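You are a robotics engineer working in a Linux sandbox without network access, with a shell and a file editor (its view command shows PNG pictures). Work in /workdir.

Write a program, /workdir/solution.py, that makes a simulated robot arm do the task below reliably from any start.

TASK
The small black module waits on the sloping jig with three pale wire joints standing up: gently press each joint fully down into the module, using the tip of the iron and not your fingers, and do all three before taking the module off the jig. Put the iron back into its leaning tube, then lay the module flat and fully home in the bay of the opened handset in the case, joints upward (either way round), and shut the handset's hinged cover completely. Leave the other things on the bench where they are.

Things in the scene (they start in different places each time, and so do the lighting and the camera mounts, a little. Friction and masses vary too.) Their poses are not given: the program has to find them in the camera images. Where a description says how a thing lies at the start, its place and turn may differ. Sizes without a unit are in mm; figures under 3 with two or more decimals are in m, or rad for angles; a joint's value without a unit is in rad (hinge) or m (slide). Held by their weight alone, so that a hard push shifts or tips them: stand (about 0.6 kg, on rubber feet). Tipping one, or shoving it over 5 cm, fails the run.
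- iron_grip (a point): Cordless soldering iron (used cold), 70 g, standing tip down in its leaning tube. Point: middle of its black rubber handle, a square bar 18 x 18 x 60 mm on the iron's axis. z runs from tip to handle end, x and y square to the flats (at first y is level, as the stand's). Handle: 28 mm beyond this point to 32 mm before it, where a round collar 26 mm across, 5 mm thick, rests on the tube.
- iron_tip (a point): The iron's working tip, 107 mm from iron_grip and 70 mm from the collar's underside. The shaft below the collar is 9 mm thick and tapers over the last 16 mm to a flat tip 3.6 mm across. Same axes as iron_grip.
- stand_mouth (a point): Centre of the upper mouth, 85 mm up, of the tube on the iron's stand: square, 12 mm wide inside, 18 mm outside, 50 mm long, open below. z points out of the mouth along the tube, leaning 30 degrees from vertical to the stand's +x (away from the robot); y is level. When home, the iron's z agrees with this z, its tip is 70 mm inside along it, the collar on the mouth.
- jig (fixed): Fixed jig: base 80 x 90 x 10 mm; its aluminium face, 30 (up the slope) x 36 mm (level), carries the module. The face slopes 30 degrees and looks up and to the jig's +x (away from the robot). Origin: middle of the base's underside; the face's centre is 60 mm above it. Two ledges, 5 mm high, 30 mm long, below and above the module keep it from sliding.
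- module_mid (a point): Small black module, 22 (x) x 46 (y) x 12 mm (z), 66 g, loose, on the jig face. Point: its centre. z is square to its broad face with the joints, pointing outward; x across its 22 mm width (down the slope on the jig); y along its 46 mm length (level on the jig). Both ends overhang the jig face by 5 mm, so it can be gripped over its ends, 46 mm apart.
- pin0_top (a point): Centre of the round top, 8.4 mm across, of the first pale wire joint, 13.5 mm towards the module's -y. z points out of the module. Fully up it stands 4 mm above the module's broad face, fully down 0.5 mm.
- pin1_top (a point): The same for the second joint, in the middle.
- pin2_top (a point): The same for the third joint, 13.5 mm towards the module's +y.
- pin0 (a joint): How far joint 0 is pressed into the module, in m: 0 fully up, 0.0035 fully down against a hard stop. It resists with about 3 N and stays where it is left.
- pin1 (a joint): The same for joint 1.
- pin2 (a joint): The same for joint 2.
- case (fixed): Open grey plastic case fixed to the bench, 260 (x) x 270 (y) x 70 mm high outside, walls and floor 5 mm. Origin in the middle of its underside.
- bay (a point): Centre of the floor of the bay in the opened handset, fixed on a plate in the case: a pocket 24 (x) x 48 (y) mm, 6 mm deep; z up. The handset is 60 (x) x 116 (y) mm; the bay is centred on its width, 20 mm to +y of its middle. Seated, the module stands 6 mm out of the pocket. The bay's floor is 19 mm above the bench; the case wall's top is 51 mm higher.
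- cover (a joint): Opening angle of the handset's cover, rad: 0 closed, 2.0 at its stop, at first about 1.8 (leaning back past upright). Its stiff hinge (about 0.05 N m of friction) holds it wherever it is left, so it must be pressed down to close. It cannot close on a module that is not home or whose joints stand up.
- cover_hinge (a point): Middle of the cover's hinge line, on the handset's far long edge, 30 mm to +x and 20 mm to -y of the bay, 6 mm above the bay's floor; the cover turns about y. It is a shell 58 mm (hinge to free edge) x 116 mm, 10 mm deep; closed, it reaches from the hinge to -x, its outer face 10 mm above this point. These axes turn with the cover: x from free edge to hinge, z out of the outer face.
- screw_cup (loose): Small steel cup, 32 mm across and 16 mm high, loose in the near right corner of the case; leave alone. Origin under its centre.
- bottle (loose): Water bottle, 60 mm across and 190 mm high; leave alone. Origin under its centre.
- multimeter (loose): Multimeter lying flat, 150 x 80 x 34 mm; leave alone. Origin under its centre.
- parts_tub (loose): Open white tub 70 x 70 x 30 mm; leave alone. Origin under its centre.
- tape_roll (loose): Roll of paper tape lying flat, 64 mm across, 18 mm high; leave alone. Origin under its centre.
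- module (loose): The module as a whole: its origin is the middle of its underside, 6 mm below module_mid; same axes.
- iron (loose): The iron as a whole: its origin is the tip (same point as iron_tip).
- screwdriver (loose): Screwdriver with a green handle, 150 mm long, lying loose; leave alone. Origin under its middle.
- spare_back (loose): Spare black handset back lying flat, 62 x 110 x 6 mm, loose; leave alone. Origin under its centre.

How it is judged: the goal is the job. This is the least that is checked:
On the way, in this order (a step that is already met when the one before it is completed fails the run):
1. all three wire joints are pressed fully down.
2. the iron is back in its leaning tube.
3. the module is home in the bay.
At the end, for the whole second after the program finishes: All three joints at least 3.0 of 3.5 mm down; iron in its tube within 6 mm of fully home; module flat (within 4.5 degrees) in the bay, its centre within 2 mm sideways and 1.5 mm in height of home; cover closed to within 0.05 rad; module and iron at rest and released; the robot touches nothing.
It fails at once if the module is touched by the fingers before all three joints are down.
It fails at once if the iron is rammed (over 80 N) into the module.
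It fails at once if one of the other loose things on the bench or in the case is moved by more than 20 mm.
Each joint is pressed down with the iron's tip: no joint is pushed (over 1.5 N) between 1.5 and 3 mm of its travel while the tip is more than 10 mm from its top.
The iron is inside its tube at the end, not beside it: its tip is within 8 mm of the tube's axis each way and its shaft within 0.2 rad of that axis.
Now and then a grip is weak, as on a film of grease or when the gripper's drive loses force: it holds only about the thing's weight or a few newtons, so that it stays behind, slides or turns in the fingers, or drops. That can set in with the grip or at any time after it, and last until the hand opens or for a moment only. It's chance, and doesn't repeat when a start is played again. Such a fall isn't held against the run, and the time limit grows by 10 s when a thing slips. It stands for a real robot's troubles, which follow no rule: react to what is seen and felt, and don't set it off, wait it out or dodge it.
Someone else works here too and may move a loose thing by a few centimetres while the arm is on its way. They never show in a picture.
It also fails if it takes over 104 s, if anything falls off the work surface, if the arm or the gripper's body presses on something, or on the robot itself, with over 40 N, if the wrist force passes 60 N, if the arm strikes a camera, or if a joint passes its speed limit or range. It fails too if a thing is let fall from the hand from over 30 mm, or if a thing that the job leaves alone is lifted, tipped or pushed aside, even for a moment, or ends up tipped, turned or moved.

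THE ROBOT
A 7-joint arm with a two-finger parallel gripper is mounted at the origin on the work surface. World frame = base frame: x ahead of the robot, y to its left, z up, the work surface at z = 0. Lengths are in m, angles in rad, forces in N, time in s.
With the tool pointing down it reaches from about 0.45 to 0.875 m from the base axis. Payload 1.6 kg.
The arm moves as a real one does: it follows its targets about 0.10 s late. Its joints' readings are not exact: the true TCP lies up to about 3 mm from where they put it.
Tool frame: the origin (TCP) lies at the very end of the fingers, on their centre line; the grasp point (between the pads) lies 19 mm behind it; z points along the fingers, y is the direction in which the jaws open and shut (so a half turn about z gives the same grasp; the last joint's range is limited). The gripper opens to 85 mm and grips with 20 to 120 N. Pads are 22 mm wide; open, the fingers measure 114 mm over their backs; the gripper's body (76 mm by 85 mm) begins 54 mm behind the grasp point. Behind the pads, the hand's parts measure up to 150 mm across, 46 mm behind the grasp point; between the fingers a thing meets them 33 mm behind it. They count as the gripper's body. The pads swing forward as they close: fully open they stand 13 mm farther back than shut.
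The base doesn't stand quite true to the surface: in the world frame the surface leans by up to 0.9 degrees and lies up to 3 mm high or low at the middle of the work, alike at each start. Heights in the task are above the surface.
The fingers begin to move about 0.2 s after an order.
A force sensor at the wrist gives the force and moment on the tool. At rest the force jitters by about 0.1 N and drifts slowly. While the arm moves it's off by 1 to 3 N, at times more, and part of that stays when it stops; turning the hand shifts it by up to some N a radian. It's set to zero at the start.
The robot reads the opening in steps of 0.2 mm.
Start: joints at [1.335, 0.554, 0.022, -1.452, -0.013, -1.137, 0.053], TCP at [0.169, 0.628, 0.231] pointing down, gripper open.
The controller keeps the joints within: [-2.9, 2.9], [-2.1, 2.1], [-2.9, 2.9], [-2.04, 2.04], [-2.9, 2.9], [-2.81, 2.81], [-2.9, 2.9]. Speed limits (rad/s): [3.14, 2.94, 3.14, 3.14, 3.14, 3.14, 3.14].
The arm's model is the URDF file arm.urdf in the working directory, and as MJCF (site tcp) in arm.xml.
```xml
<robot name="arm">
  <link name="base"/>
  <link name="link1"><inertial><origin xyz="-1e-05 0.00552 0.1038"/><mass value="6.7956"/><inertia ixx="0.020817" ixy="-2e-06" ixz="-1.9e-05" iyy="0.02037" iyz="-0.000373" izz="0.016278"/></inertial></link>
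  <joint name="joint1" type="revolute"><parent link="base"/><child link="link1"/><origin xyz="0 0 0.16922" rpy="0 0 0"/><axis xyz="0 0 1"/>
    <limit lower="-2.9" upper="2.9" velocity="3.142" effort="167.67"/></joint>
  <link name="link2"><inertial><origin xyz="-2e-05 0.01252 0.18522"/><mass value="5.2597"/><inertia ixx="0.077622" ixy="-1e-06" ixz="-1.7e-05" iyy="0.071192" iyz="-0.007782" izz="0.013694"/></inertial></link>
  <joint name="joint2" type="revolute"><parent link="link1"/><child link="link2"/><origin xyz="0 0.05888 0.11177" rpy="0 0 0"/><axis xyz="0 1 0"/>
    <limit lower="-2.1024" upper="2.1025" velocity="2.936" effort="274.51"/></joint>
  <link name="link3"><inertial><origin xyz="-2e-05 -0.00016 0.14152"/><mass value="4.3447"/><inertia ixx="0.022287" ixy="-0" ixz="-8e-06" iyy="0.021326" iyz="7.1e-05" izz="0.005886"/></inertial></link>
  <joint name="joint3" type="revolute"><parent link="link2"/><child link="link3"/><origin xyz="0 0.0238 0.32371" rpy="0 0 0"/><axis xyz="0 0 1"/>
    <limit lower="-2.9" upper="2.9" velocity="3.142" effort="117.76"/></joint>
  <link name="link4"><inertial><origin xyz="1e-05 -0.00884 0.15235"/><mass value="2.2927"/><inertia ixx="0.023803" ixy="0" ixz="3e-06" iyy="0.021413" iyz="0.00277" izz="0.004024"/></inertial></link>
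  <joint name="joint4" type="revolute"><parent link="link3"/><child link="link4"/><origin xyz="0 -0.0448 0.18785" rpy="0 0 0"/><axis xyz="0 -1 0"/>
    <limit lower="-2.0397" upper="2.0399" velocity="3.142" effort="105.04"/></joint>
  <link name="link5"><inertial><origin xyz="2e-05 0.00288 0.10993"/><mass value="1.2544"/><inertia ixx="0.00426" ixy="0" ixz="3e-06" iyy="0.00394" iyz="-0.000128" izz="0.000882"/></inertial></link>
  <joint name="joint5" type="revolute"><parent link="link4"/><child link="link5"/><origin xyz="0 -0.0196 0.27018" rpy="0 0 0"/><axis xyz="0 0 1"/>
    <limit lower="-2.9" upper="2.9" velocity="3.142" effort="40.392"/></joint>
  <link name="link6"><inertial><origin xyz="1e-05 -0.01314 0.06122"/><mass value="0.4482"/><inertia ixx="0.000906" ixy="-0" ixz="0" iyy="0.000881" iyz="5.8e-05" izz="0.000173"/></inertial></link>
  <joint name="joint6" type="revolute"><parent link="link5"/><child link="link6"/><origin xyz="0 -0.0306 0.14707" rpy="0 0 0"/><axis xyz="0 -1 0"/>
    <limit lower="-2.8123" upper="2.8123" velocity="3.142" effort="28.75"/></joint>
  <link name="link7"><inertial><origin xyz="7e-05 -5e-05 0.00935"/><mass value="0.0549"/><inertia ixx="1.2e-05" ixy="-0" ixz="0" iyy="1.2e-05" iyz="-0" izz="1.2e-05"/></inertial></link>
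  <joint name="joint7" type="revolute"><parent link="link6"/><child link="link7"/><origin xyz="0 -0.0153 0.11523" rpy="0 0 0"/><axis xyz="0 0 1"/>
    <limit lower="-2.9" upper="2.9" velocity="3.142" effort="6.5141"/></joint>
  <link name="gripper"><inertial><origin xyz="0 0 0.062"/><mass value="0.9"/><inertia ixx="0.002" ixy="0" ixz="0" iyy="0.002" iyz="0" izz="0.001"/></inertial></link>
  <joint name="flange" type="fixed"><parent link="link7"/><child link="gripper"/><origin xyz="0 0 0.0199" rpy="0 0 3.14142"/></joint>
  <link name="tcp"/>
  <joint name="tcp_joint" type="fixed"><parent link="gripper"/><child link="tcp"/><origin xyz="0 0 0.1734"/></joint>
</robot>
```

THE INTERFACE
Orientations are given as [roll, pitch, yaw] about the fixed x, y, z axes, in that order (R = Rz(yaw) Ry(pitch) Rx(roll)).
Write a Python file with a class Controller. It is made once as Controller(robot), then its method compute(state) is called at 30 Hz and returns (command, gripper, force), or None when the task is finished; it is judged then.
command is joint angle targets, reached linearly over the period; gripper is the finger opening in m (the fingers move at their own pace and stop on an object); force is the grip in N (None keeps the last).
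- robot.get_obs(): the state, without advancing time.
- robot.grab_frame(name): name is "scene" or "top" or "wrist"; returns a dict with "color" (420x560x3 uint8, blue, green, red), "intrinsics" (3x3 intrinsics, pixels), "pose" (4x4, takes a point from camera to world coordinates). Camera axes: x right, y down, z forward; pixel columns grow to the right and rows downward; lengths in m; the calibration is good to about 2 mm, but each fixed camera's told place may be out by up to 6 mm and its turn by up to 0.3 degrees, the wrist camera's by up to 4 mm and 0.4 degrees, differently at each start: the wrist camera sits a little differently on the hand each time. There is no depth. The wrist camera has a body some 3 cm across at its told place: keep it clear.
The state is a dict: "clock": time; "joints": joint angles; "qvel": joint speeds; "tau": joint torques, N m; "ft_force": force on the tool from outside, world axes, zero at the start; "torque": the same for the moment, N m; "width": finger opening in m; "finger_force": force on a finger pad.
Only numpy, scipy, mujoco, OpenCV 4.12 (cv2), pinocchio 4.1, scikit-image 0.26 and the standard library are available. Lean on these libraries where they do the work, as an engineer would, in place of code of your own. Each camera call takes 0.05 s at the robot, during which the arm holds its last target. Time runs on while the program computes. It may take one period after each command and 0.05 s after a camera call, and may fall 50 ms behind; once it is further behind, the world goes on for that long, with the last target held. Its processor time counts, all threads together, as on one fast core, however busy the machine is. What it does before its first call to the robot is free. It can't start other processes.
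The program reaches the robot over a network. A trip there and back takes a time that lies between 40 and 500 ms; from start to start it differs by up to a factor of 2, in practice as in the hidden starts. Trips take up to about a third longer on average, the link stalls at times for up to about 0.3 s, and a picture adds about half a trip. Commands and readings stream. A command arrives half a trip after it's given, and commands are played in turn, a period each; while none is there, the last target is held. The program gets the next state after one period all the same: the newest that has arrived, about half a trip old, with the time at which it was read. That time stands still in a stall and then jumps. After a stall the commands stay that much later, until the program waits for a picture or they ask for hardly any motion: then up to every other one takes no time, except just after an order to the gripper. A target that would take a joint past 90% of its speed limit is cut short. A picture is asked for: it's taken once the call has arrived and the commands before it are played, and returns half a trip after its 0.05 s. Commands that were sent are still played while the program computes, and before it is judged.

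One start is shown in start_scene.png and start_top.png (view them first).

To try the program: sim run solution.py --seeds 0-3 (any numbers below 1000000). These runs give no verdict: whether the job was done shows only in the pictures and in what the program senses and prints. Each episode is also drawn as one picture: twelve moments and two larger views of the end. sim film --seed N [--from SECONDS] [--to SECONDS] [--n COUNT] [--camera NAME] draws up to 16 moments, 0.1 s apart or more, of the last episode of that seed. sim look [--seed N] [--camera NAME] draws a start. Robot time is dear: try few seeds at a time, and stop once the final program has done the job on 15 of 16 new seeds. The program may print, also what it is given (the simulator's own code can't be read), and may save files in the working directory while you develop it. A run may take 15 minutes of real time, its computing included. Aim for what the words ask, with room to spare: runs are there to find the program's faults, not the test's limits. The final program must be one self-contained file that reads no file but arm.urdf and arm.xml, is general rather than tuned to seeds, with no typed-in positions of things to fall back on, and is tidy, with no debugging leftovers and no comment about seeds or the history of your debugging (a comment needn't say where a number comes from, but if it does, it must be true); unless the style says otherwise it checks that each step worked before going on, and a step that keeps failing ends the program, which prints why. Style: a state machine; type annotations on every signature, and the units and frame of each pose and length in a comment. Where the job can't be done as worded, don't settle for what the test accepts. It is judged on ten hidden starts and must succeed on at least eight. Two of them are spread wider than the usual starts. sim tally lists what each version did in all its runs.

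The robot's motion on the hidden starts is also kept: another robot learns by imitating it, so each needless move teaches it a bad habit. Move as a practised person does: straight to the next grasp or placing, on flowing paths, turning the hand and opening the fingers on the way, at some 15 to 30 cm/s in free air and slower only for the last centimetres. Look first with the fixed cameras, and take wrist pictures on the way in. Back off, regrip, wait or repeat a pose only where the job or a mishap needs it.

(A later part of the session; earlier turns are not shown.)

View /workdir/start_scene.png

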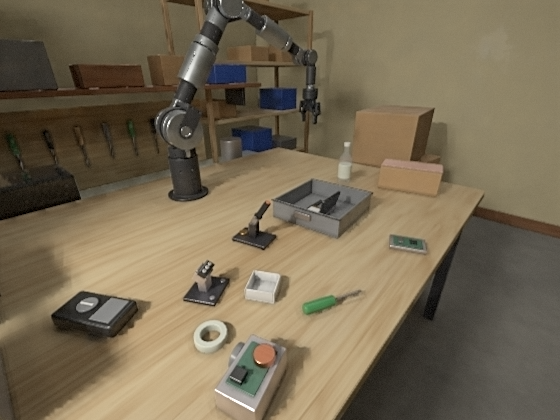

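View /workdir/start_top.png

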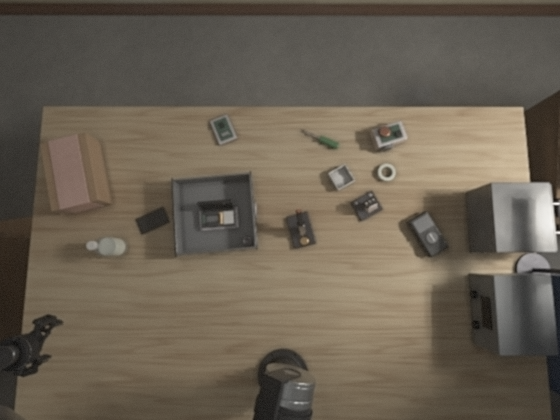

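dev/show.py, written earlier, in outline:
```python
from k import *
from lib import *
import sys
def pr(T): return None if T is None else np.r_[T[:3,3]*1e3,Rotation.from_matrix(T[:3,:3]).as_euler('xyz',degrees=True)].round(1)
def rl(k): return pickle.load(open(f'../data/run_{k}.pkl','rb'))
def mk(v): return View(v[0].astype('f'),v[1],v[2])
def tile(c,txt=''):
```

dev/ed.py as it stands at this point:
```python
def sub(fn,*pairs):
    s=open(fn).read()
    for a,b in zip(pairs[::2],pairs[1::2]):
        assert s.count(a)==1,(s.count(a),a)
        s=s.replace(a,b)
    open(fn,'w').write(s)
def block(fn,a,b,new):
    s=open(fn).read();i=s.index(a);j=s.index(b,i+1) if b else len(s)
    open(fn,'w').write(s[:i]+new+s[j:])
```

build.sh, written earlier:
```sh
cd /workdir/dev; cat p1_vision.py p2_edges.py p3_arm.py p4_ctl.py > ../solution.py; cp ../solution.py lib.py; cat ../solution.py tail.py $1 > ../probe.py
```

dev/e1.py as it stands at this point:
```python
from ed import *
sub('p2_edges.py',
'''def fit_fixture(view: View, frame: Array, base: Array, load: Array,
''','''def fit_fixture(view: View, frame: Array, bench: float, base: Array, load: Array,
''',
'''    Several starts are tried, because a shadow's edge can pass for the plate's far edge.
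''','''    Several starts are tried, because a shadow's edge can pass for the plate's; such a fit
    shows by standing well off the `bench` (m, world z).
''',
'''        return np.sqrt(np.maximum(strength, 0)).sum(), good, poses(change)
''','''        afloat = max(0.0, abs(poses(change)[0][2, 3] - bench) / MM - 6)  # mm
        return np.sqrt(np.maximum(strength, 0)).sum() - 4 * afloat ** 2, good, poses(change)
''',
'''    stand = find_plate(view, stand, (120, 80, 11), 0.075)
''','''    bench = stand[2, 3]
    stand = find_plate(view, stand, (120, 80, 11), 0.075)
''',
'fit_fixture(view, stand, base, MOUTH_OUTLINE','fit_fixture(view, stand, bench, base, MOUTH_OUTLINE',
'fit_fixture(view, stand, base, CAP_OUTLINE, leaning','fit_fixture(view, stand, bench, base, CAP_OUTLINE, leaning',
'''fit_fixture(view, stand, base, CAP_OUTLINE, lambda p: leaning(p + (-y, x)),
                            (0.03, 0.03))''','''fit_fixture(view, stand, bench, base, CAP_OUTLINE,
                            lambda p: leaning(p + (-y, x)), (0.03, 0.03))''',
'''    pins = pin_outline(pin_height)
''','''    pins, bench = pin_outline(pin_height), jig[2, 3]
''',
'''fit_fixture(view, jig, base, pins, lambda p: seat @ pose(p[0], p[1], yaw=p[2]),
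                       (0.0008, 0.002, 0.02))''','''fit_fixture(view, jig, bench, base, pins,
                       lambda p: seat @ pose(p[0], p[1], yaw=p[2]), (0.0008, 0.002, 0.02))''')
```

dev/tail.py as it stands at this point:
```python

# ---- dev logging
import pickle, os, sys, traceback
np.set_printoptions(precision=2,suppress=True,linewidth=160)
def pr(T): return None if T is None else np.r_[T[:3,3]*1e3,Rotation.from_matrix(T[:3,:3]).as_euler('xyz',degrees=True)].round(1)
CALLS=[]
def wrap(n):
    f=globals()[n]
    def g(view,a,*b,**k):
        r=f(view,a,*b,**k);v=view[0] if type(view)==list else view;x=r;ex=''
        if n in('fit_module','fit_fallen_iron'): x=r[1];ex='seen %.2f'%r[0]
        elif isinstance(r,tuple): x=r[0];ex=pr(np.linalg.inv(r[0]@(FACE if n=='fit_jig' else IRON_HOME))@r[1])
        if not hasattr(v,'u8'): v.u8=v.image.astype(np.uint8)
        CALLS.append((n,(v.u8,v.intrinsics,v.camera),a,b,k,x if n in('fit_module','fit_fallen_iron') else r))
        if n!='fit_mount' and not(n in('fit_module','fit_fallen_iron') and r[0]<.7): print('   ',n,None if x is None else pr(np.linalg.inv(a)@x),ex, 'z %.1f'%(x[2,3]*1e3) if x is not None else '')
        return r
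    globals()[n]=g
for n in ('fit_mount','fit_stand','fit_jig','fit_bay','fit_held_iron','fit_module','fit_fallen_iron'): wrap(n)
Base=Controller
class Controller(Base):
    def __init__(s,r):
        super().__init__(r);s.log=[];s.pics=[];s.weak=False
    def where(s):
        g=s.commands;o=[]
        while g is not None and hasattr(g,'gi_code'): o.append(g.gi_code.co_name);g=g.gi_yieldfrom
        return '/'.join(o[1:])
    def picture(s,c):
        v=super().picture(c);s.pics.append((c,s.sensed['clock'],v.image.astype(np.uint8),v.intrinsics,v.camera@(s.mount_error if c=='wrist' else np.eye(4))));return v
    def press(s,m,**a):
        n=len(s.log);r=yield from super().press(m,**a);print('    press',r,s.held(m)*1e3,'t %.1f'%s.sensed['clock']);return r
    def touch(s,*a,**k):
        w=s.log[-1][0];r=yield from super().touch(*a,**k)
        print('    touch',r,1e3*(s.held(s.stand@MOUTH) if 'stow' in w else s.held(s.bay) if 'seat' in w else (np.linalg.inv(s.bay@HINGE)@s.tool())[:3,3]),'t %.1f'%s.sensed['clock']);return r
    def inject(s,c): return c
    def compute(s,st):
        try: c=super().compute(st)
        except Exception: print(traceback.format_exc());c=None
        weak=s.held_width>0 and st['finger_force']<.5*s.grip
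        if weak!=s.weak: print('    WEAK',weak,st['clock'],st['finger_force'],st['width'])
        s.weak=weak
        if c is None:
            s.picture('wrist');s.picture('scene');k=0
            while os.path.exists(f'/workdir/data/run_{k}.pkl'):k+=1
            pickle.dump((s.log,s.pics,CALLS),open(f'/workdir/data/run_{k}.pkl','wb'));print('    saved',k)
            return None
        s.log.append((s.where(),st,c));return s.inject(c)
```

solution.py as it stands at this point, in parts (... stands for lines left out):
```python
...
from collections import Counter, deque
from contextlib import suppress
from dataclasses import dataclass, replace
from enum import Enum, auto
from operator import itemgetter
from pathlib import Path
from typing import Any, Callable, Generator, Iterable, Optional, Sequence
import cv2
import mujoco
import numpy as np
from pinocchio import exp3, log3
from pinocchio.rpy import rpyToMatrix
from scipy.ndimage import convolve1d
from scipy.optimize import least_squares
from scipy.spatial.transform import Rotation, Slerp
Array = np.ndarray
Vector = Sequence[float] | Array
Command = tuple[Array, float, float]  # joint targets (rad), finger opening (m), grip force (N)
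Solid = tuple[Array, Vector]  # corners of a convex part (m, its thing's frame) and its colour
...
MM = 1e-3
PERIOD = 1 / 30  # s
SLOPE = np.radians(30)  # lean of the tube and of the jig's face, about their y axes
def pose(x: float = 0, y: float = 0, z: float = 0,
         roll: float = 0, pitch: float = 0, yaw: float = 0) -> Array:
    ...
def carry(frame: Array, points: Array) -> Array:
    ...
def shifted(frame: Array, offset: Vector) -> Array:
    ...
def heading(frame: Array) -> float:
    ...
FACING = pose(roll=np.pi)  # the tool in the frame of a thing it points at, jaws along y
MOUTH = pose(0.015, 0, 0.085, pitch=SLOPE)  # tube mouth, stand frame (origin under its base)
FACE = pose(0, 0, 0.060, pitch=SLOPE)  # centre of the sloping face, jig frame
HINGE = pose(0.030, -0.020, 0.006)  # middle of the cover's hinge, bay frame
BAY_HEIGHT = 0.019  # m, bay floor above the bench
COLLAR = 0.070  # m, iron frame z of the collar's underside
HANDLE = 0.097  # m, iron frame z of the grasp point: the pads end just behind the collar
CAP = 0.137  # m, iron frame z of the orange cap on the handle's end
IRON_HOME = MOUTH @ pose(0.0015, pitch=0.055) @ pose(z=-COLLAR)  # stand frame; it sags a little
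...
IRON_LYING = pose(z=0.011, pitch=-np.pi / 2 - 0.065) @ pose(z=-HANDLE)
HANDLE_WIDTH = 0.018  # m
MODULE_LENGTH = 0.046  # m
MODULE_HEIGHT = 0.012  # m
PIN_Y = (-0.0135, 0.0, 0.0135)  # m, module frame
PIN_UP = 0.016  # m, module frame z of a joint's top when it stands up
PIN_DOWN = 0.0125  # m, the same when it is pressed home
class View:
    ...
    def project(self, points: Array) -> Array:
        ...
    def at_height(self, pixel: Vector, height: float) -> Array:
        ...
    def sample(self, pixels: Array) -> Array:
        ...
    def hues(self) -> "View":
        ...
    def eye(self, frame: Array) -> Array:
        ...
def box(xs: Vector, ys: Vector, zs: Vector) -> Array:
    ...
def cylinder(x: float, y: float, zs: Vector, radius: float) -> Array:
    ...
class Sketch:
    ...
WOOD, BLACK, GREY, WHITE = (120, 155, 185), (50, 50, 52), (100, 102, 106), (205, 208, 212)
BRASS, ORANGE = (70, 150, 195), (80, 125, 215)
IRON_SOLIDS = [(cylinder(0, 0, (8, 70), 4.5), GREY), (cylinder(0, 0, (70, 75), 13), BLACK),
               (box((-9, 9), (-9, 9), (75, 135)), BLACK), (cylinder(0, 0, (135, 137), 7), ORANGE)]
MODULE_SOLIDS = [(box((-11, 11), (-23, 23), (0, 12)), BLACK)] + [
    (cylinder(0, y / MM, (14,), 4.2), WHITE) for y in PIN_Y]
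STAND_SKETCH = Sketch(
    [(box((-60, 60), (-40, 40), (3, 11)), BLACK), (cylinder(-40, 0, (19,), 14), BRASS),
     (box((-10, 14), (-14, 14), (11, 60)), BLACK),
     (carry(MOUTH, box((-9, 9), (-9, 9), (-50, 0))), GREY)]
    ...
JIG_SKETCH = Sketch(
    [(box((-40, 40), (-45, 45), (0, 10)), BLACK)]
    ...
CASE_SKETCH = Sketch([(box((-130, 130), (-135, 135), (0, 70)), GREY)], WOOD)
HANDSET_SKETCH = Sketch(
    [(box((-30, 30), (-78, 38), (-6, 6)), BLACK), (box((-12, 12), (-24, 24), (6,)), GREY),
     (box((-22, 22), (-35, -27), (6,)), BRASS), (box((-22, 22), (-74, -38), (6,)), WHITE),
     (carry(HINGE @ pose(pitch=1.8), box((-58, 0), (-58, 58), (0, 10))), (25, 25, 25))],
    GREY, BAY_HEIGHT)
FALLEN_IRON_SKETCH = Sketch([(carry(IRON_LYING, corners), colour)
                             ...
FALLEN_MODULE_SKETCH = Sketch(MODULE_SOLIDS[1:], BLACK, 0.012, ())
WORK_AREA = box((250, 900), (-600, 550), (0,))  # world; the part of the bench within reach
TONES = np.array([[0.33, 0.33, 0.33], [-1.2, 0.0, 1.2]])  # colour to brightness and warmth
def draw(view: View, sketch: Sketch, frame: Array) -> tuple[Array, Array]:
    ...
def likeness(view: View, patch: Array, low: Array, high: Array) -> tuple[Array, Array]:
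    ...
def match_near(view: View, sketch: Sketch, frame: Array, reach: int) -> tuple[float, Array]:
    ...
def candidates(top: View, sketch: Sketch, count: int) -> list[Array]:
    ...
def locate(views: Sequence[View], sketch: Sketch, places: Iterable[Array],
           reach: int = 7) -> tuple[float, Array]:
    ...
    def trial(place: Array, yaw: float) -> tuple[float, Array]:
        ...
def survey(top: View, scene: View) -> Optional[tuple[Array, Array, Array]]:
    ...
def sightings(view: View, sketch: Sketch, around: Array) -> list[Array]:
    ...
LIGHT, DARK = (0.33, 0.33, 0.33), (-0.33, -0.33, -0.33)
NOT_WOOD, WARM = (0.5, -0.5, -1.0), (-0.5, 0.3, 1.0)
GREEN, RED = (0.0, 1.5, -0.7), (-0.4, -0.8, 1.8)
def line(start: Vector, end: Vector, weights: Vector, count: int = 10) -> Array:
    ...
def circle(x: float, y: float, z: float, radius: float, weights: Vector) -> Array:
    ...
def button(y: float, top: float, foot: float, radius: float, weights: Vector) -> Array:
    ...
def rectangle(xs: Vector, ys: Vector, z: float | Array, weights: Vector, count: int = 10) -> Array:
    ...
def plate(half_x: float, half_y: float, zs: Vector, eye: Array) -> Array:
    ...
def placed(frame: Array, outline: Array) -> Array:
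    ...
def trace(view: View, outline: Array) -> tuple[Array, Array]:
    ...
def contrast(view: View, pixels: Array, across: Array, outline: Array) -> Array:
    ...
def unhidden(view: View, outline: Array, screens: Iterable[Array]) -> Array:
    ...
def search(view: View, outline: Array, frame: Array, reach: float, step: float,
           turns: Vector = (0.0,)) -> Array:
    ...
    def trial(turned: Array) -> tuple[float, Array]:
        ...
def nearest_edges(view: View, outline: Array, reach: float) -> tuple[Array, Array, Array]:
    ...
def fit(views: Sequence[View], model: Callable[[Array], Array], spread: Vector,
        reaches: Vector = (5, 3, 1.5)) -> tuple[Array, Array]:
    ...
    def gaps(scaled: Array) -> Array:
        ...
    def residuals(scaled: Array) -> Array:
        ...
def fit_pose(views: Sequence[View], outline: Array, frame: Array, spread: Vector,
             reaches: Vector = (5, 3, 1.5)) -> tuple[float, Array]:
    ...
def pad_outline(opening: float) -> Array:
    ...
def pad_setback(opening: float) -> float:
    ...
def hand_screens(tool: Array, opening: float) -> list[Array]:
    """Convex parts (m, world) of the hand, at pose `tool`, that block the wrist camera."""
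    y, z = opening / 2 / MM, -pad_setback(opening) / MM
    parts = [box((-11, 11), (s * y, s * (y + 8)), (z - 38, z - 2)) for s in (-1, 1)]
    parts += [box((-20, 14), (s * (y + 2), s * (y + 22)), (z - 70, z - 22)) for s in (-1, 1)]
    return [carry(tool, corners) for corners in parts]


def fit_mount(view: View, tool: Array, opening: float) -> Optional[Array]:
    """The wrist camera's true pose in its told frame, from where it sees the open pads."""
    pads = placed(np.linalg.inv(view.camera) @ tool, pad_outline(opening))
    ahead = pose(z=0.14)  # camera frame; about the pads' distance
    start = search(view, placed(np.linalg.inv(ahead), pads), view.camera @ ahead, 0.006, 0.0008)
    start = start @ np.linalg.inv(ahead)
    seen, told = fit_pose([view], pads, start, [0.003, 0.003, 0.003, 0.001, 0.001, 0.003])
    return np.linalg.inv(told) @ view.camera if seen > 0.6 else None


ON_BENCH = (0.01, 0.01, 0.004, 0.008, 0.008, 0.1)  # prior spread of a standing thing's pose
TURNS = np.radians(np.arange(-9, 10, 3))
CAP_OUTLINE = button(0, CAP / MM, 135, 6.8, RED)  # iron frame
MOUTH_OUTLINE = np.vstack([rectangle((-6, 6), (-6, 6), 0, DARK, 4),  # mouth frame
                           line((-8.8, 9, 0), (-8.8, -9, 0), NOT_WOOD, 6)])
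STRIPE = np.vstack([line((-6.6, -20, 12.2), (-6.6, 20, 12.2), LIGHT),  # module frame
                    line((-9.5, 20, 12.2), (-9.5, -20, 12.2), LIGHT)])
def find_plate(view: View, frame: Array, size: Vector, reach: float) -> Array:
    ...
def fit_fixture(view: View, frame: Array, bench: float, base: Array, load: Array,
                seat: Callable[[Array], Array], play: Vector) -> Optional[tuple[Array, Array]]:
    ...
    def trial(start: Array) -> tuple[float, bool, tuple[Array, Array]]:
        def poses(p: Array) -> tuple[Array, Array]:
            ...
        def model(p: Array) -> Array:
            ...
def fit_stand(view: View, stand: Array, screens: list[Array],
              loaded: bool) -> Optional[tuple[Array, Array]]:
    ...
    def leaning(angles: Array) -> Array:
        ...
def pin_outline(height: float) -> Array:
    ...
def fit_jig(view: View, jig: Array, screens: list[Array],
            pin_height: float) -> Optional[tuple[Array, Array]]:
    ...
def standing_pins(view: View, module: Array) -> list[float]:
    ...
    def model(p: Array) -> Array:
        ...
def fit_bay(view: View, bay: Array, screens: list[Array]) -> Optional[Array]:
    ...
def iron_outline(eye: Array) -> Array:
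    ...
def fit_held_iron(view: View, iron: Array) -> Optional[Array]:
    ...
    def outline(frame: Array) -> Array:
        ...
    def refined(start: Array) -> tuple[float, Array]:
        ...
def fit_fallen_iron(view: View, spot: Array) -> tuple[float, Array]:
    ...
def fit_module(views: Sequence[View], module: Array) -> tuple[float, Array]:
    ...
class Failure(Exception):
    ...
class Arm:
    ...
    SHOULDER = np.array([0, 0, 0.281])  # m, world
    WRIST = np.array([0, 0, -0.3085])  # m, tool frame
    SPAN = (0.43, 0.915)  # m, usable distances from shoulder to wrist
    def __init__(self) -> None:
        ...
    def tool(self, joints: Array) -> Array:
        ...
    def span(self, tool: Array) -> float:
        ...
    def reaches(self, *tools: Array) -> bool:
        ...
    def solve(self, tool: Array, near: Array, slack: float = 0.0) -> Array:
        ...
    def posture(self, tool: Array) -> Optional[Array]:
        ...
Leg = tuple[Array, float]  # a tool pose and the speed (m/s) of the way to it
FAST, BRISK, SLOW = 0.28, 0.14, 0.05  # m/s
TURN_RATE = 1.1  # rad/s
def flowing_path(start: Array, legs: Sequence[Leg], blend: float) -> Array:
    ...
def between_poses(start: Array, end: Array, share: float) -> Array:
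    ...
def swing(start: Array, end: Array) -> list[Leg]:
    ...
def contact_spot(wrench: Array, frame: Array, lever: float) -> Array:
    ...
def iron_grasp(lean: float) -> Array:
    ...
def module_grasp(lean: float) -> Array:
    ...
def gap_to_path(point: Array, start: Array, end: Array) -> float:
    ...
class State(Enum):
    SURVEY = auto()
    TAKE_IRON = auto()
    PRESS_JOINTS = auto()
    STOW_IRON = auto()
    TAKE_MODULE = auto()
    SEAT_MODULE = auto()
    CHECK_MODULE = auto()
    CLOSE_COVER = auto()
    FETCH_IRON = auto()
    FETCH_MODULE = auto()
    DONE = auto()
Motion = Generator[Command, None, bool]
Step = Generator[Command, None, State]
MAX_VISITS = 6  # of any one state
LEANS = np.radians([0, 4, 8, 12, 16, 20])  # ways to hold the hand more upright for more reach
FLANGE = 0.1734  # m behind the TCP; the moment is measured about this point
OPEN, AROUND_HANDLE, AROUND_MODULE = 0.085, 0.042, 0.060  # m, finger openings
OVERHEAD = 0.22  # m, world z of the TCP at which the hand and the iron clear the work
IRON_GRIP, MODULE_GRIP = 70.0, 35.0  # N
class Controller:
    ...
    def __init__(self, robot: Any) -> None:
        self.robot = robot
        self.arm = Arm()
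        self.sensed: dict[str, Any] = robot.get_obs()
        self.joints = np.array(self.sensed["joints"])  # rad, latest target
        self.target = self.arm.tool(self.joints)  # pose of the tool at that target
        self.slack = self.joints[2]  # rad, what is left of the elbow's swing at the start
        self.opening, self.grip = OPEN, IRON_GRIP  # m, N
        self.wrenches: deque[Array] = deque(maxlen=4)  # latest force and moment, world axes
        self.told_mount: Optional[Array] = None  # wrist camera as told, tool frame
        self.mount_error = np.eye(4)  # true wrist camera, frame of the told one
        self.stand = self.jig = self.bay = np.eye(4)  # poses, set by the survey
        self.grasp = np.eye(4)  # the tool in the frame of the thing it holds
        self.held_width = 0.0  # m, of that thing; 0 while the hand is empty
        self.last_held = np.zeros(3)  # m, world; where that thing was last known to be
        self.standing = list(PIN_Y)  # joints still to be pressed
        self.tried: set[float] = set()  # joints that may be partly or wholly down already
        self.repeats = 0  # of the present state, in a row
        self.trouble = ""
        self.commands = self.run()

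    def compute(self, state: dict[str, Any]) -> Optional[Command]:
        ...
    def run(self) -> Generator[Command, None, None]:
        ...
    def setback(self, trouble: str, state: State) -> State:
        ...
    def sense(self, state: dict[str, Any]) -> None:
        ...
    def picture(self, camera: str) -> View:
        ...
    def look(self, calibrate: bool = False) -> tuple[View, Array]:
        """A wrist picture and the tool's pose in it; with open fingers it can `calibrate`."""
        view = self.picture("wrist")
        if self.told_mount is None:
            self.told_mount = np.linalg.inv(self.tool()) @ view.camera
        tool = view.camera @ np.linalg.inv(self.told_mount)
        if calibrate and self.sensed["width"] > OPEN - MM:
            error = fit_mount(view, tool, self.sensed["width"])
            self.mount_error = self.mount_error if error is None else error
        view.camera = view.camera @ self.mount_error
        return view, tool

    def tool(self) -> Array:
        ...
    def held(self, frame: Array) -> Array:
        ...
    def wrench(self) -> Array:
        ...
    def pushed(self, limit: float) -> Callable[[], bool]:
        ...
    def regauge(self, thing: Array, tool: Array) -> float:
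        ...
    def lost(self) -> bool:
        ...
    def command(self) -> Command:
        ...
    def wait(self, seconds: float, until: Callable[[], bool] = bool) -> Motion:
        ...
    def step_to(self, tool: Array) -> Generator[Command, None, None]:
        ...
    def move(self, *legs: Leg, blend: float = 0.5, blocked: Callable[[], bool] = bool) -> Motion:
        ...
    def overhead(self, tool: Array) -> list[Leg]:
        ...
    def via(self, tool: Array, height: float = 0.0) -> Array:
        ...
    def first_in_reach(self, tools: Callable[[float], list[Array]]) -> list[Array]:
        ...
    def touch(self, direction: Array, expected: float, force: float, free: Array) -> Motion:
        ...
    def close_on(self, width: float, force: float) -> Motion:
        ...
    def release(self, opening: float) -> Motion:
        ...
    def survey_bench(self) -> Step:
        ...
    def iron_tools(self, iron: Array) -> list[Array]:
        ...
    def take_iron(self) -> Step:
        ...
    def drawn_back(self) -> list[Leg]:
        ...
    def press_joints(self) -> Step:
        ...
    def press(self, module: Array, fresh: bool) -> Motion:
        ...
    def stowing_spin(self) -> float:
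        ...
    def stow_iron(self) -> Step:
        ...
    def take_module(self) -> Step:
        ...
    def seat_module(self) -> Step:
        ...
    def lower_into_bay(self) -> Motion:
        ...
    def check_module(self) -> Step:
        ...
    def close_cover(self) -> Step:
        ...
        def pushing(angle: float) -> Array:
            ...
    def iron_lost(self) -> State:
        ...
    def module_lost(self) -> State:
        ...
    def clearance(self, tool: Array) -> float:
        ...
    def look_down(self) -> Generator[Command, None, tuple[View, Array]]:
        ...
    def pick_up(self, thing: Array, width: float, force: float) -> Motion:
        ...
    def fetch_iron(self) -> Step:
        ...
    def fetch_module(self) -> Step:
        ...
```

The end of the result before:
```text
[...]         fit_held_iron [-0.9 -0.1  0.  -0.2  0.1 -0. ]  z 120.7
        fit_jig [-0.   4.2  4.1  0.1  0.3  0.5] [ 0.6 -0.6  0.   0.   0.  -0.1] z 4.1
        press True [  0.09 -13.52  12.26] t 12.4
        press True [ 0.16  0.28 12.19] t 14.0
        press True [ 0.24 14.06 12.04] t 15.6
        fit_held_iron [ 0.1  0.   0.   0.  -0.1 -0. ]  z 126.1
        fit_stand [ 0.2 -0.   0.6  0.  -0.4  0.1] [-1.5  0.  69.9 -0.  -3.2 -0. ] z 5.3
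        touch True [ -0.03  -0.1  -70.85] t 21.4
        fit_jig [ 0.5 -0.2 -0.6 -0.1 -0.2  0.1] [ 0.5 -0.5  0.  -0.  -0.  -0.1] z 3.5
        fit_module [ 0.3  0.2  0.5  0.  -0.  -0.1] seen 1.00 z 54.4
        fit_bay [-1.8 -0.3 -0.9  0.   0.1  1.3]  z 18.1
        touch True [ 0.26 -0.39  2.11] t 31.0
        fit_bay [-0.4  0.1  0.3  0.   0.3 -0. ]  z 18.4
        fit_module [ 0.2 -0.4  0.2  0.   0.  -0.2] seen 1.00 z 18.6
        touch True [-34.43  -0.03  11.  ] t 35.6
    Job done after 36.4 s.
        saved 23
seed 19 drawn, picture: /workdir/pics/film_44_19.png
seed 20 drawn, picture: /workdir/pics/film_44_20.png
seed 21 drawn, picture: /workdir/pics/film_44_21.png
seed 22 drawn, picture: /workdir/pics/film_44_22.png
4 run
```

```bash
cd /workdir/dev && export OMP_NUM_THREADS=1 OPENBLAS_NUM_THREADS=1; cat k.py | head -40; cat > mt.py <<'E'
from show import *
T=[]
for k in range(26):
    log,pics,calls=rl(k)
    o=[pr(c[5]) for c in calls if c[0]=='fit_mount']
    b=[c[5] for c in calls if c[0]=='fit_bay' and c[5] is not None]
    z=[fk(st['joints'])[2,3] for w,st,c in log if 'cover' in w]
    print(k,*o[:2],'bay z',b and round(b[-1][2,3]*1e3,1),'cover',z and round(min(z)*1e3,1), b and z and round((min(z)-b[-1][2,3])*1e3-6,1))
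    if k in(22,23):
        for c in [c for c in calls if c[0]=='fit_mount'][:2]:
            v=mk(c[1]);v.camera=v.camera@(np.eye(4) if c[5] is None else c[5]);T.append(over(v,[placed(c[2],pad_outline(c[3][0]))],(235,270),150,2,str(k)))
cv2.imwrite('../pics/a.png',grid(T,2))
E
python mt.py
```

View /workdir/pics/a.png

```text
import numpy as np, mujoco, pickle, cv2
np.set_printoptions(precision=4,suppress=True,linewidth=160)
m=mujoco.MjModel.from_xml_path('/workdir/arm.xml'); dd=mujoco.MjData(m)
def fk(q):
    dd.qpos[:]=q; mujoco.mj_kinematics(m,dd); T=np.eye(4); T[:3,:3]=dd.site_xmat[0].reshape(3,3); T[:3,3]=dd.site_xpos[0]; return T
def load(k): return pickle.load(open(f'/workdir/data/start_{k}.pkl','rb'))
def proj(f,P):
    T=np.linalg.inv(f['pose']); p=np.asarray(P)@T[:3,:3].T+T[:3,3]; u=p@np.asarray(f['intrinsics']).T; return u[...,:2]/u[...,2:]
def rect(f,x0,x1,y0,y1,res,z=0):
    xs=np.arange(x1,x0,-res); ys=np.arange(y1,y0,-res)
    X,Y=np.meshgrid(xs,ys,indexing='ij'); u=proj(f,np.stack([X,Y,X*0+z],-1)).astype(np.float32)
    return cv2.remap(f['color'],u[...,0],u[...,1],cv2.INTER_CUBIC)
def grid(ims,n):
    while len(ims)%n: ims.append(ims[0]*0)
    return np.vstack([np.hstack(ims[i:i+n]) for i in range(0,len(ims),n)])
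def crop(im,cx,cy,h=75,s=4):
    p=cv2.copyMakeBorder(im,200,200,200,200,0)
    return cv2.resize(p[200+cy-h:200+cy+h,200+cx-h:200+cx+h],None,fx=s,fy=s,interpolation=cv2.INTER_CUBIC)
def gam(im,g=.6): return (255*(im/255.)**g).astype(np.uint8)
def over(v,outs,c=(245,235),h=60,s=5,txt=''):
    im=gam(crop(v.image.astype(np.uint8),*c,h,s),.75)
    for e,col in zip(outs,[(0,0,255),(0,255,0),(255,0,0),(255,0,255)]):
        for a in (v.project(e[:,0])-c+h+.5)*s-.5: cv2.circle(im,tuple(int(t) for t in np.round(a)),1,col,-1)
    cv2.putText(im,txt,(5,20),0,.7,(0,0,255),2);return im
0 [ 3.4 -1.5  1.1 -0.   0.   0.1] [ 3.4 -1.4  0.9  0.   0.   0.1] bay z 19.9 cover 36.5 10.6
1 [-0.6 -2.2  1.7 -0.   0.   0.2] [-0.5 -2.1  1.7 -0.   0.   0.2] bay z 18.0 cover 35.4 11.3
2 [ 0.7  1.8 -1.7  0.  -0.   0.2] [ 0.8  1.8 -1.9  0.  -0.   0.2] bay z 18.9 cover 36.1 11.2
3 [ 0.5 -0.   2.9  0.  -0.   0. ] [ 0.5 -0.   2.8  0.  -0.   0. ] bay z 18.9 cover 36.1 11.2
4 [-0.4  3.3  0.2  0.  -0.  -0.2] [-0.4  3.4  0.1  0.  -0.  -0.2] bay z 18.3 cover 35.6 11.3
5 [-0.  -2.5 -0.5  0.  -0.  -0.2] [-0.  -2.5 -0.6  0.  -0.  -0.2] bay z 18.2 cover 35.8 11.6
6 [-0.5 -0.6  3.8 -0.   0.   0.2] [-0.4 -0.6  3.5 -0.   0.   0.2] bay z 19.0 cover 35.9 10.9
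7 [ 1.9 -0.1  1.7  0.  -0.   0.2] [ 1.9 -0.2  1.7  0.  -0.   0.1] bay z 18.1 cover 35.0 10.9
8 [-1.  -0.2  1.7 -0.   0.  -0.1] [-0.9 -0.1  1.3 -0.   0.   0. ] bay z 18.5 cover 35.2 10.8
9 [ 1.9 -0.9  1.3  0.  -0.  -0.3] [ 2.  -0.8  1.1  0.  -0.  -0.2] bay z 18.7 cover 35.5 10.8
10 [ 3.2 -1.4 -1.3 -0.   0.   0.2] [ 3.3 -1.5 -1.6 -0.   0.   0.2] bay z [] cover [] []
11 [-0.6 -2.5 -1.4  0.  -0.  -0.2] [-0.3 -2.3 -1.7  0.  -0.  -0.1] bay z 19.8 cover 36.5 10.7
12 [ 1.   0.9  3.8 -0.   0.   0.1] [ 0.9  0.9  3.7  0.   0.  -0. ] bay z 18.3 cover [] []
13 [ 4.2  0.1  3.4 -0.   0.  -0. ] [ 4.2  0.3  3.1 -0.   0.   0. ] bay z [] cover [] []
14 [-0.2 -1.6  1.  -0.   0.   0.1] [-0.1 -1.5  1.4 -0.   0.   0.2] bay z [] cover [] []
15 [-1.4 -0.3  2.3 -0.  -0.  -0.1] [-1.3 -0.4  2.2  0.  -0.  -0.1] bay z [] cover [] []
16 [-1.4 -0.3  2.3 -0.  -0.  -0.1] [-1.4 -0.4  2.2  0.  -0.  -0.1] bay z [] cover [] []
17 [ 4.2  0.1  3.4 -0.   0.  -0. ] [ 4.3  0.3  3.1 -0.   0.   0. ] bay z 18.9 cover 35.6 10.7
18 [-0.2 -1.6  1.  -0.   0.   0.1] [-0.2 -1.6  1.4 -0.   0.   0.1] bay z 18.3 cover [] []
19 [-0.  -2.8  2.9 -0.  -0.  -0.2] [ 0.2 -2.5  2.4  0.  -0.   0. ] bay z [] cover [] []
20 [ 1.3 -2.4  2.2 -0.   0.  -0.1] [ 1.2 -2.3  2.2  0.  -0.  -0.2] bay z 18.3 cover 35.4 11.1
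21 [ 1.2  1.8  3.9  0.  -0.  -0.2] [ 1.2  1.8  3.5 -0.  -0.  -0.2] bay z 19.7 cover 36.6 10.9
22 [ 0.5  1.1  2.1  0.  -0.  -0. ] [-0.   0.4 -2.6 -0.  -0.  -0.1] bay z 23.8 cover 36.6 6.8
23 [ 0.2 -0.9 -0.8 -0.   0.   0.2] [ 0.3 -0.9 -1.2 -0.   0.   0.2] bay z 18.4 cover 35.3 10.9
24 [ 2.6 -0.8  0.7  0.  -0.  -0.2] [ 2.7 -0.5  0.3 -0.  -0.  -0.2] bay z 18.5 cover 35.4 10.9
25 [0.6 0.  2.5 0.  0.  0.2] [ 0.6  0.   2.4 -0.   0.   0.1] bay z 18.1 cover 35.2 11.1
```

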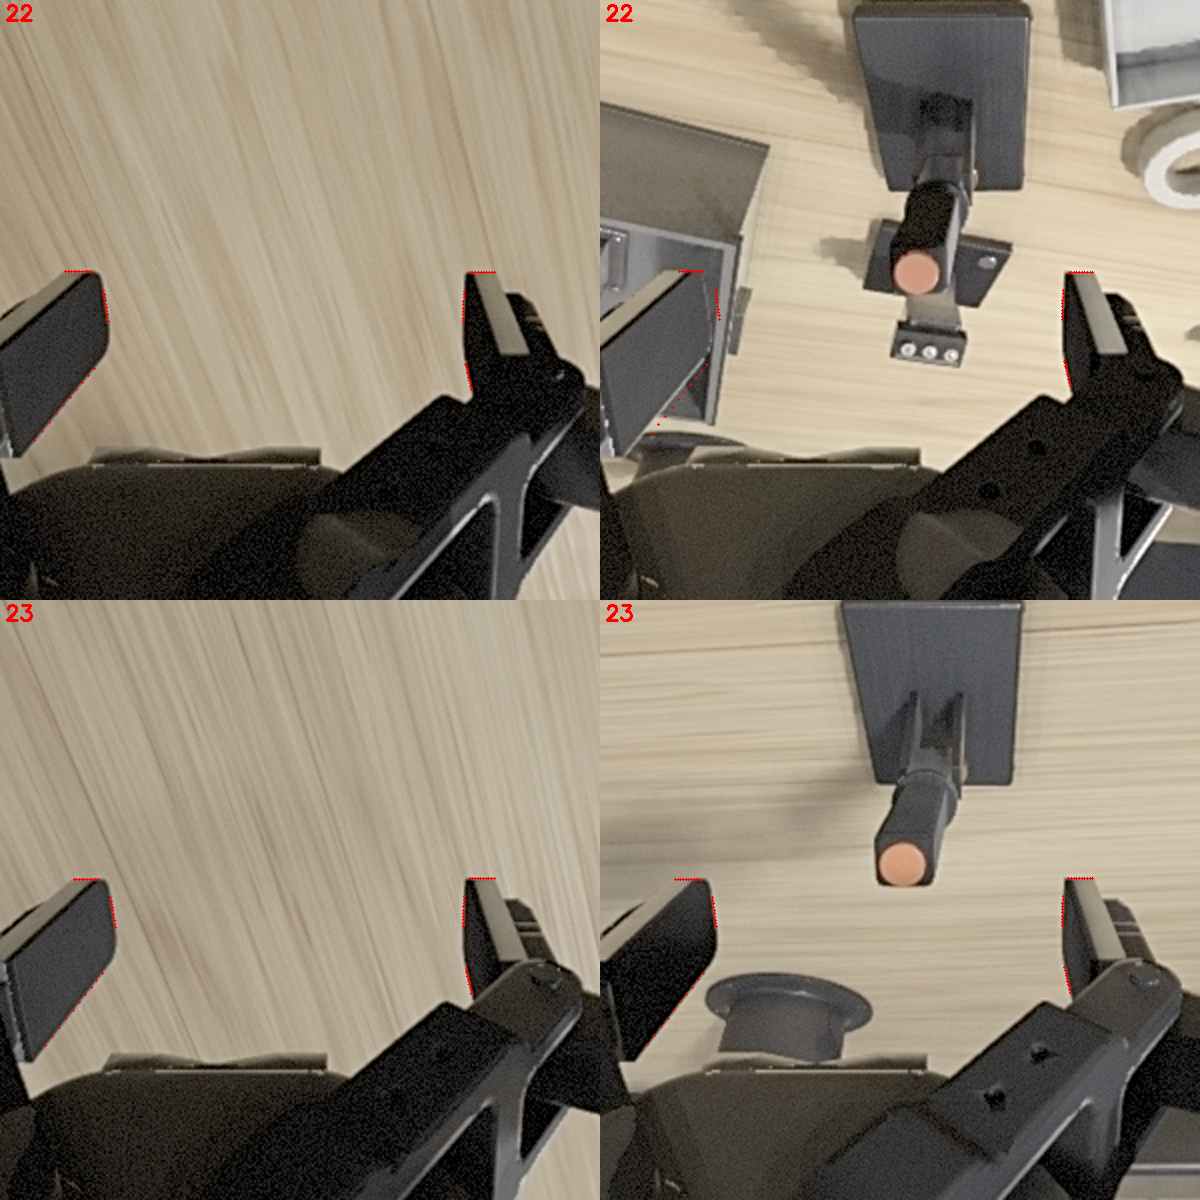

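```bash
cd /workdir/dev && export OMP_NUM_THREADS=1 OPENBLAS_NUM_THREADS=1; cat > e3.py <<'E'
from ed import *
sub('p2_edges.py',
'''opening: float) -> Optional[Array]:
    """The wrist camera's true pose in its told frame, from where it sees the open pads."""''',
'''opening: float) -> tuple[float, Array]:
    """Share seen of the open pads, and from them the wrist camera's true pose in its told frame."""''',
'''    return np.linalg.inv(told) @ view.camera if seen > 0.6 else None''','''    return seen, np.linalg.inv(told) @ view.camera''')
sub('p4_ctl.py',
'''        self.stand = self.jig = self.bay = np.eye(4)''','''        self.mount_seen = 0.6  # share of the pads' edges that a calibration has to beat
        self.stand = self.jig = self.bay = np.eye(4)''',
'''        if calibrate and self.sensed["width"] > OPEN - MM:
            error = fit_mount(view, tool, self.sensed["width"])
            self.mount_error = self.mount_error if error is None else error
''','''        if calibrate and self.mount_seen < 0.9 and self.sensed["width"] > OPEN - MM:
            seen, error = fit_mount(view, tool, self.sensed["width"])
            if seen > self.mount_seen:
                self.mount_seen, self.mount_error = seen, error
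''')
sub('tail.py',"elif isinstance(r,tuple):","elif n=='fit_mount': print('    mount %.2f'%r[0],pr(r[1]))\n        elif isinstance(r,tuple):")
E
python e3.py && sh build.sh; cat > mt.py <<'E'
from show import *
for k in range(26):
    print(k,[round(fit_mount(mk(c[1]),c[2],*c[3])[0],2) for c in rl(k)[2] if c[0]=='fit_mount'],end='; ')
E
python mt.py; cat > lint.py <<'E'
import ast,re
s=open('../solution.py').read();t=ast.parse(s)
for n in ast.walk(t):
    if isinstance(n,ast.FunctionDef):
        if n.returns is None or any(a.annotation is None and a.arg!='self' for a in n.args.args+([n.args.vararg] if n.args.vararg else [])+n.args.kwonlyargs): print('annot',n.name)
        body=ast.get_source_segment(s,n)
        for a in n.args.args:
            if len(re.findall(r'\b%s\b'%a.arg,body))<2: print('unused arg',n.name,a.arg)
        if not ast.get_docstring(n): print('nodoc',n.name,end='; ')
for w in set(re.findall(r'(?:def |class |^|import |, )([A-Za-z_]\w+)',s,re.M)):
    if len(re.findall(r'\b%s\b'%w,s))==1 and (w.isupper() or '_' in w or w[0].isupper()): print('once',w)
print([i+1 for i,l in enumerate(s.split('\n')) if len(l)>100],len(s.split('\n')),re.findall(r'(?i)seed|debug|todo',s))
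E
python lint.py
```

```text
0 [1.0, 1.0, 1.0]; 1 [1.0, 1.0]; 2 [1.0, 1.0]; 3 [1.0, 1.0]; 4 [1.0, 1.0]; 5 [1.0, 0.97]; 6 [1.0, 1.0]; 7 [1.0, 1.0]; 8 [1.0, 1.0]; 9 [1.0, 0.98]; 10 [1.0, 0.92]; 11 [1.0, 1.0, 1.0]; 12 [1.0, 1.0, 1.0, 1.0, 1.0]; 13 [1.0, 1.0]; 14 [1.0, 0.88, 0.88, 0.88]; 15 [1.0, 1.0, 1.0, 1.0, 1.0]; 16 [1.0, 1.0]; 17 [1.0, 1.0]; 18 [1.0, 0.88]; 19 [1.0, 0.88]; 20 [1.0, 1.0, 1.0]; 21 [1.0, 1.0, 0.9]; 22 [1.0, 0.77]; 23 [1.0, 0.9]; 24 [1.0, 0.98]; 25 [1.0, 0.88]; nodoc trial; nodoc trial; nodoc gaps; nodoc residuals; nodoc trial; nodoc model; nodoc outline; nodoc refined; nodoc __init__; nodoc __init__; nodoc compute; nodoc run; nodoc sense; nodoc picture; nodoc command; nodoc poses; nodoc model; once Units
once Controller
once max_nfev
[] 1358 []
```

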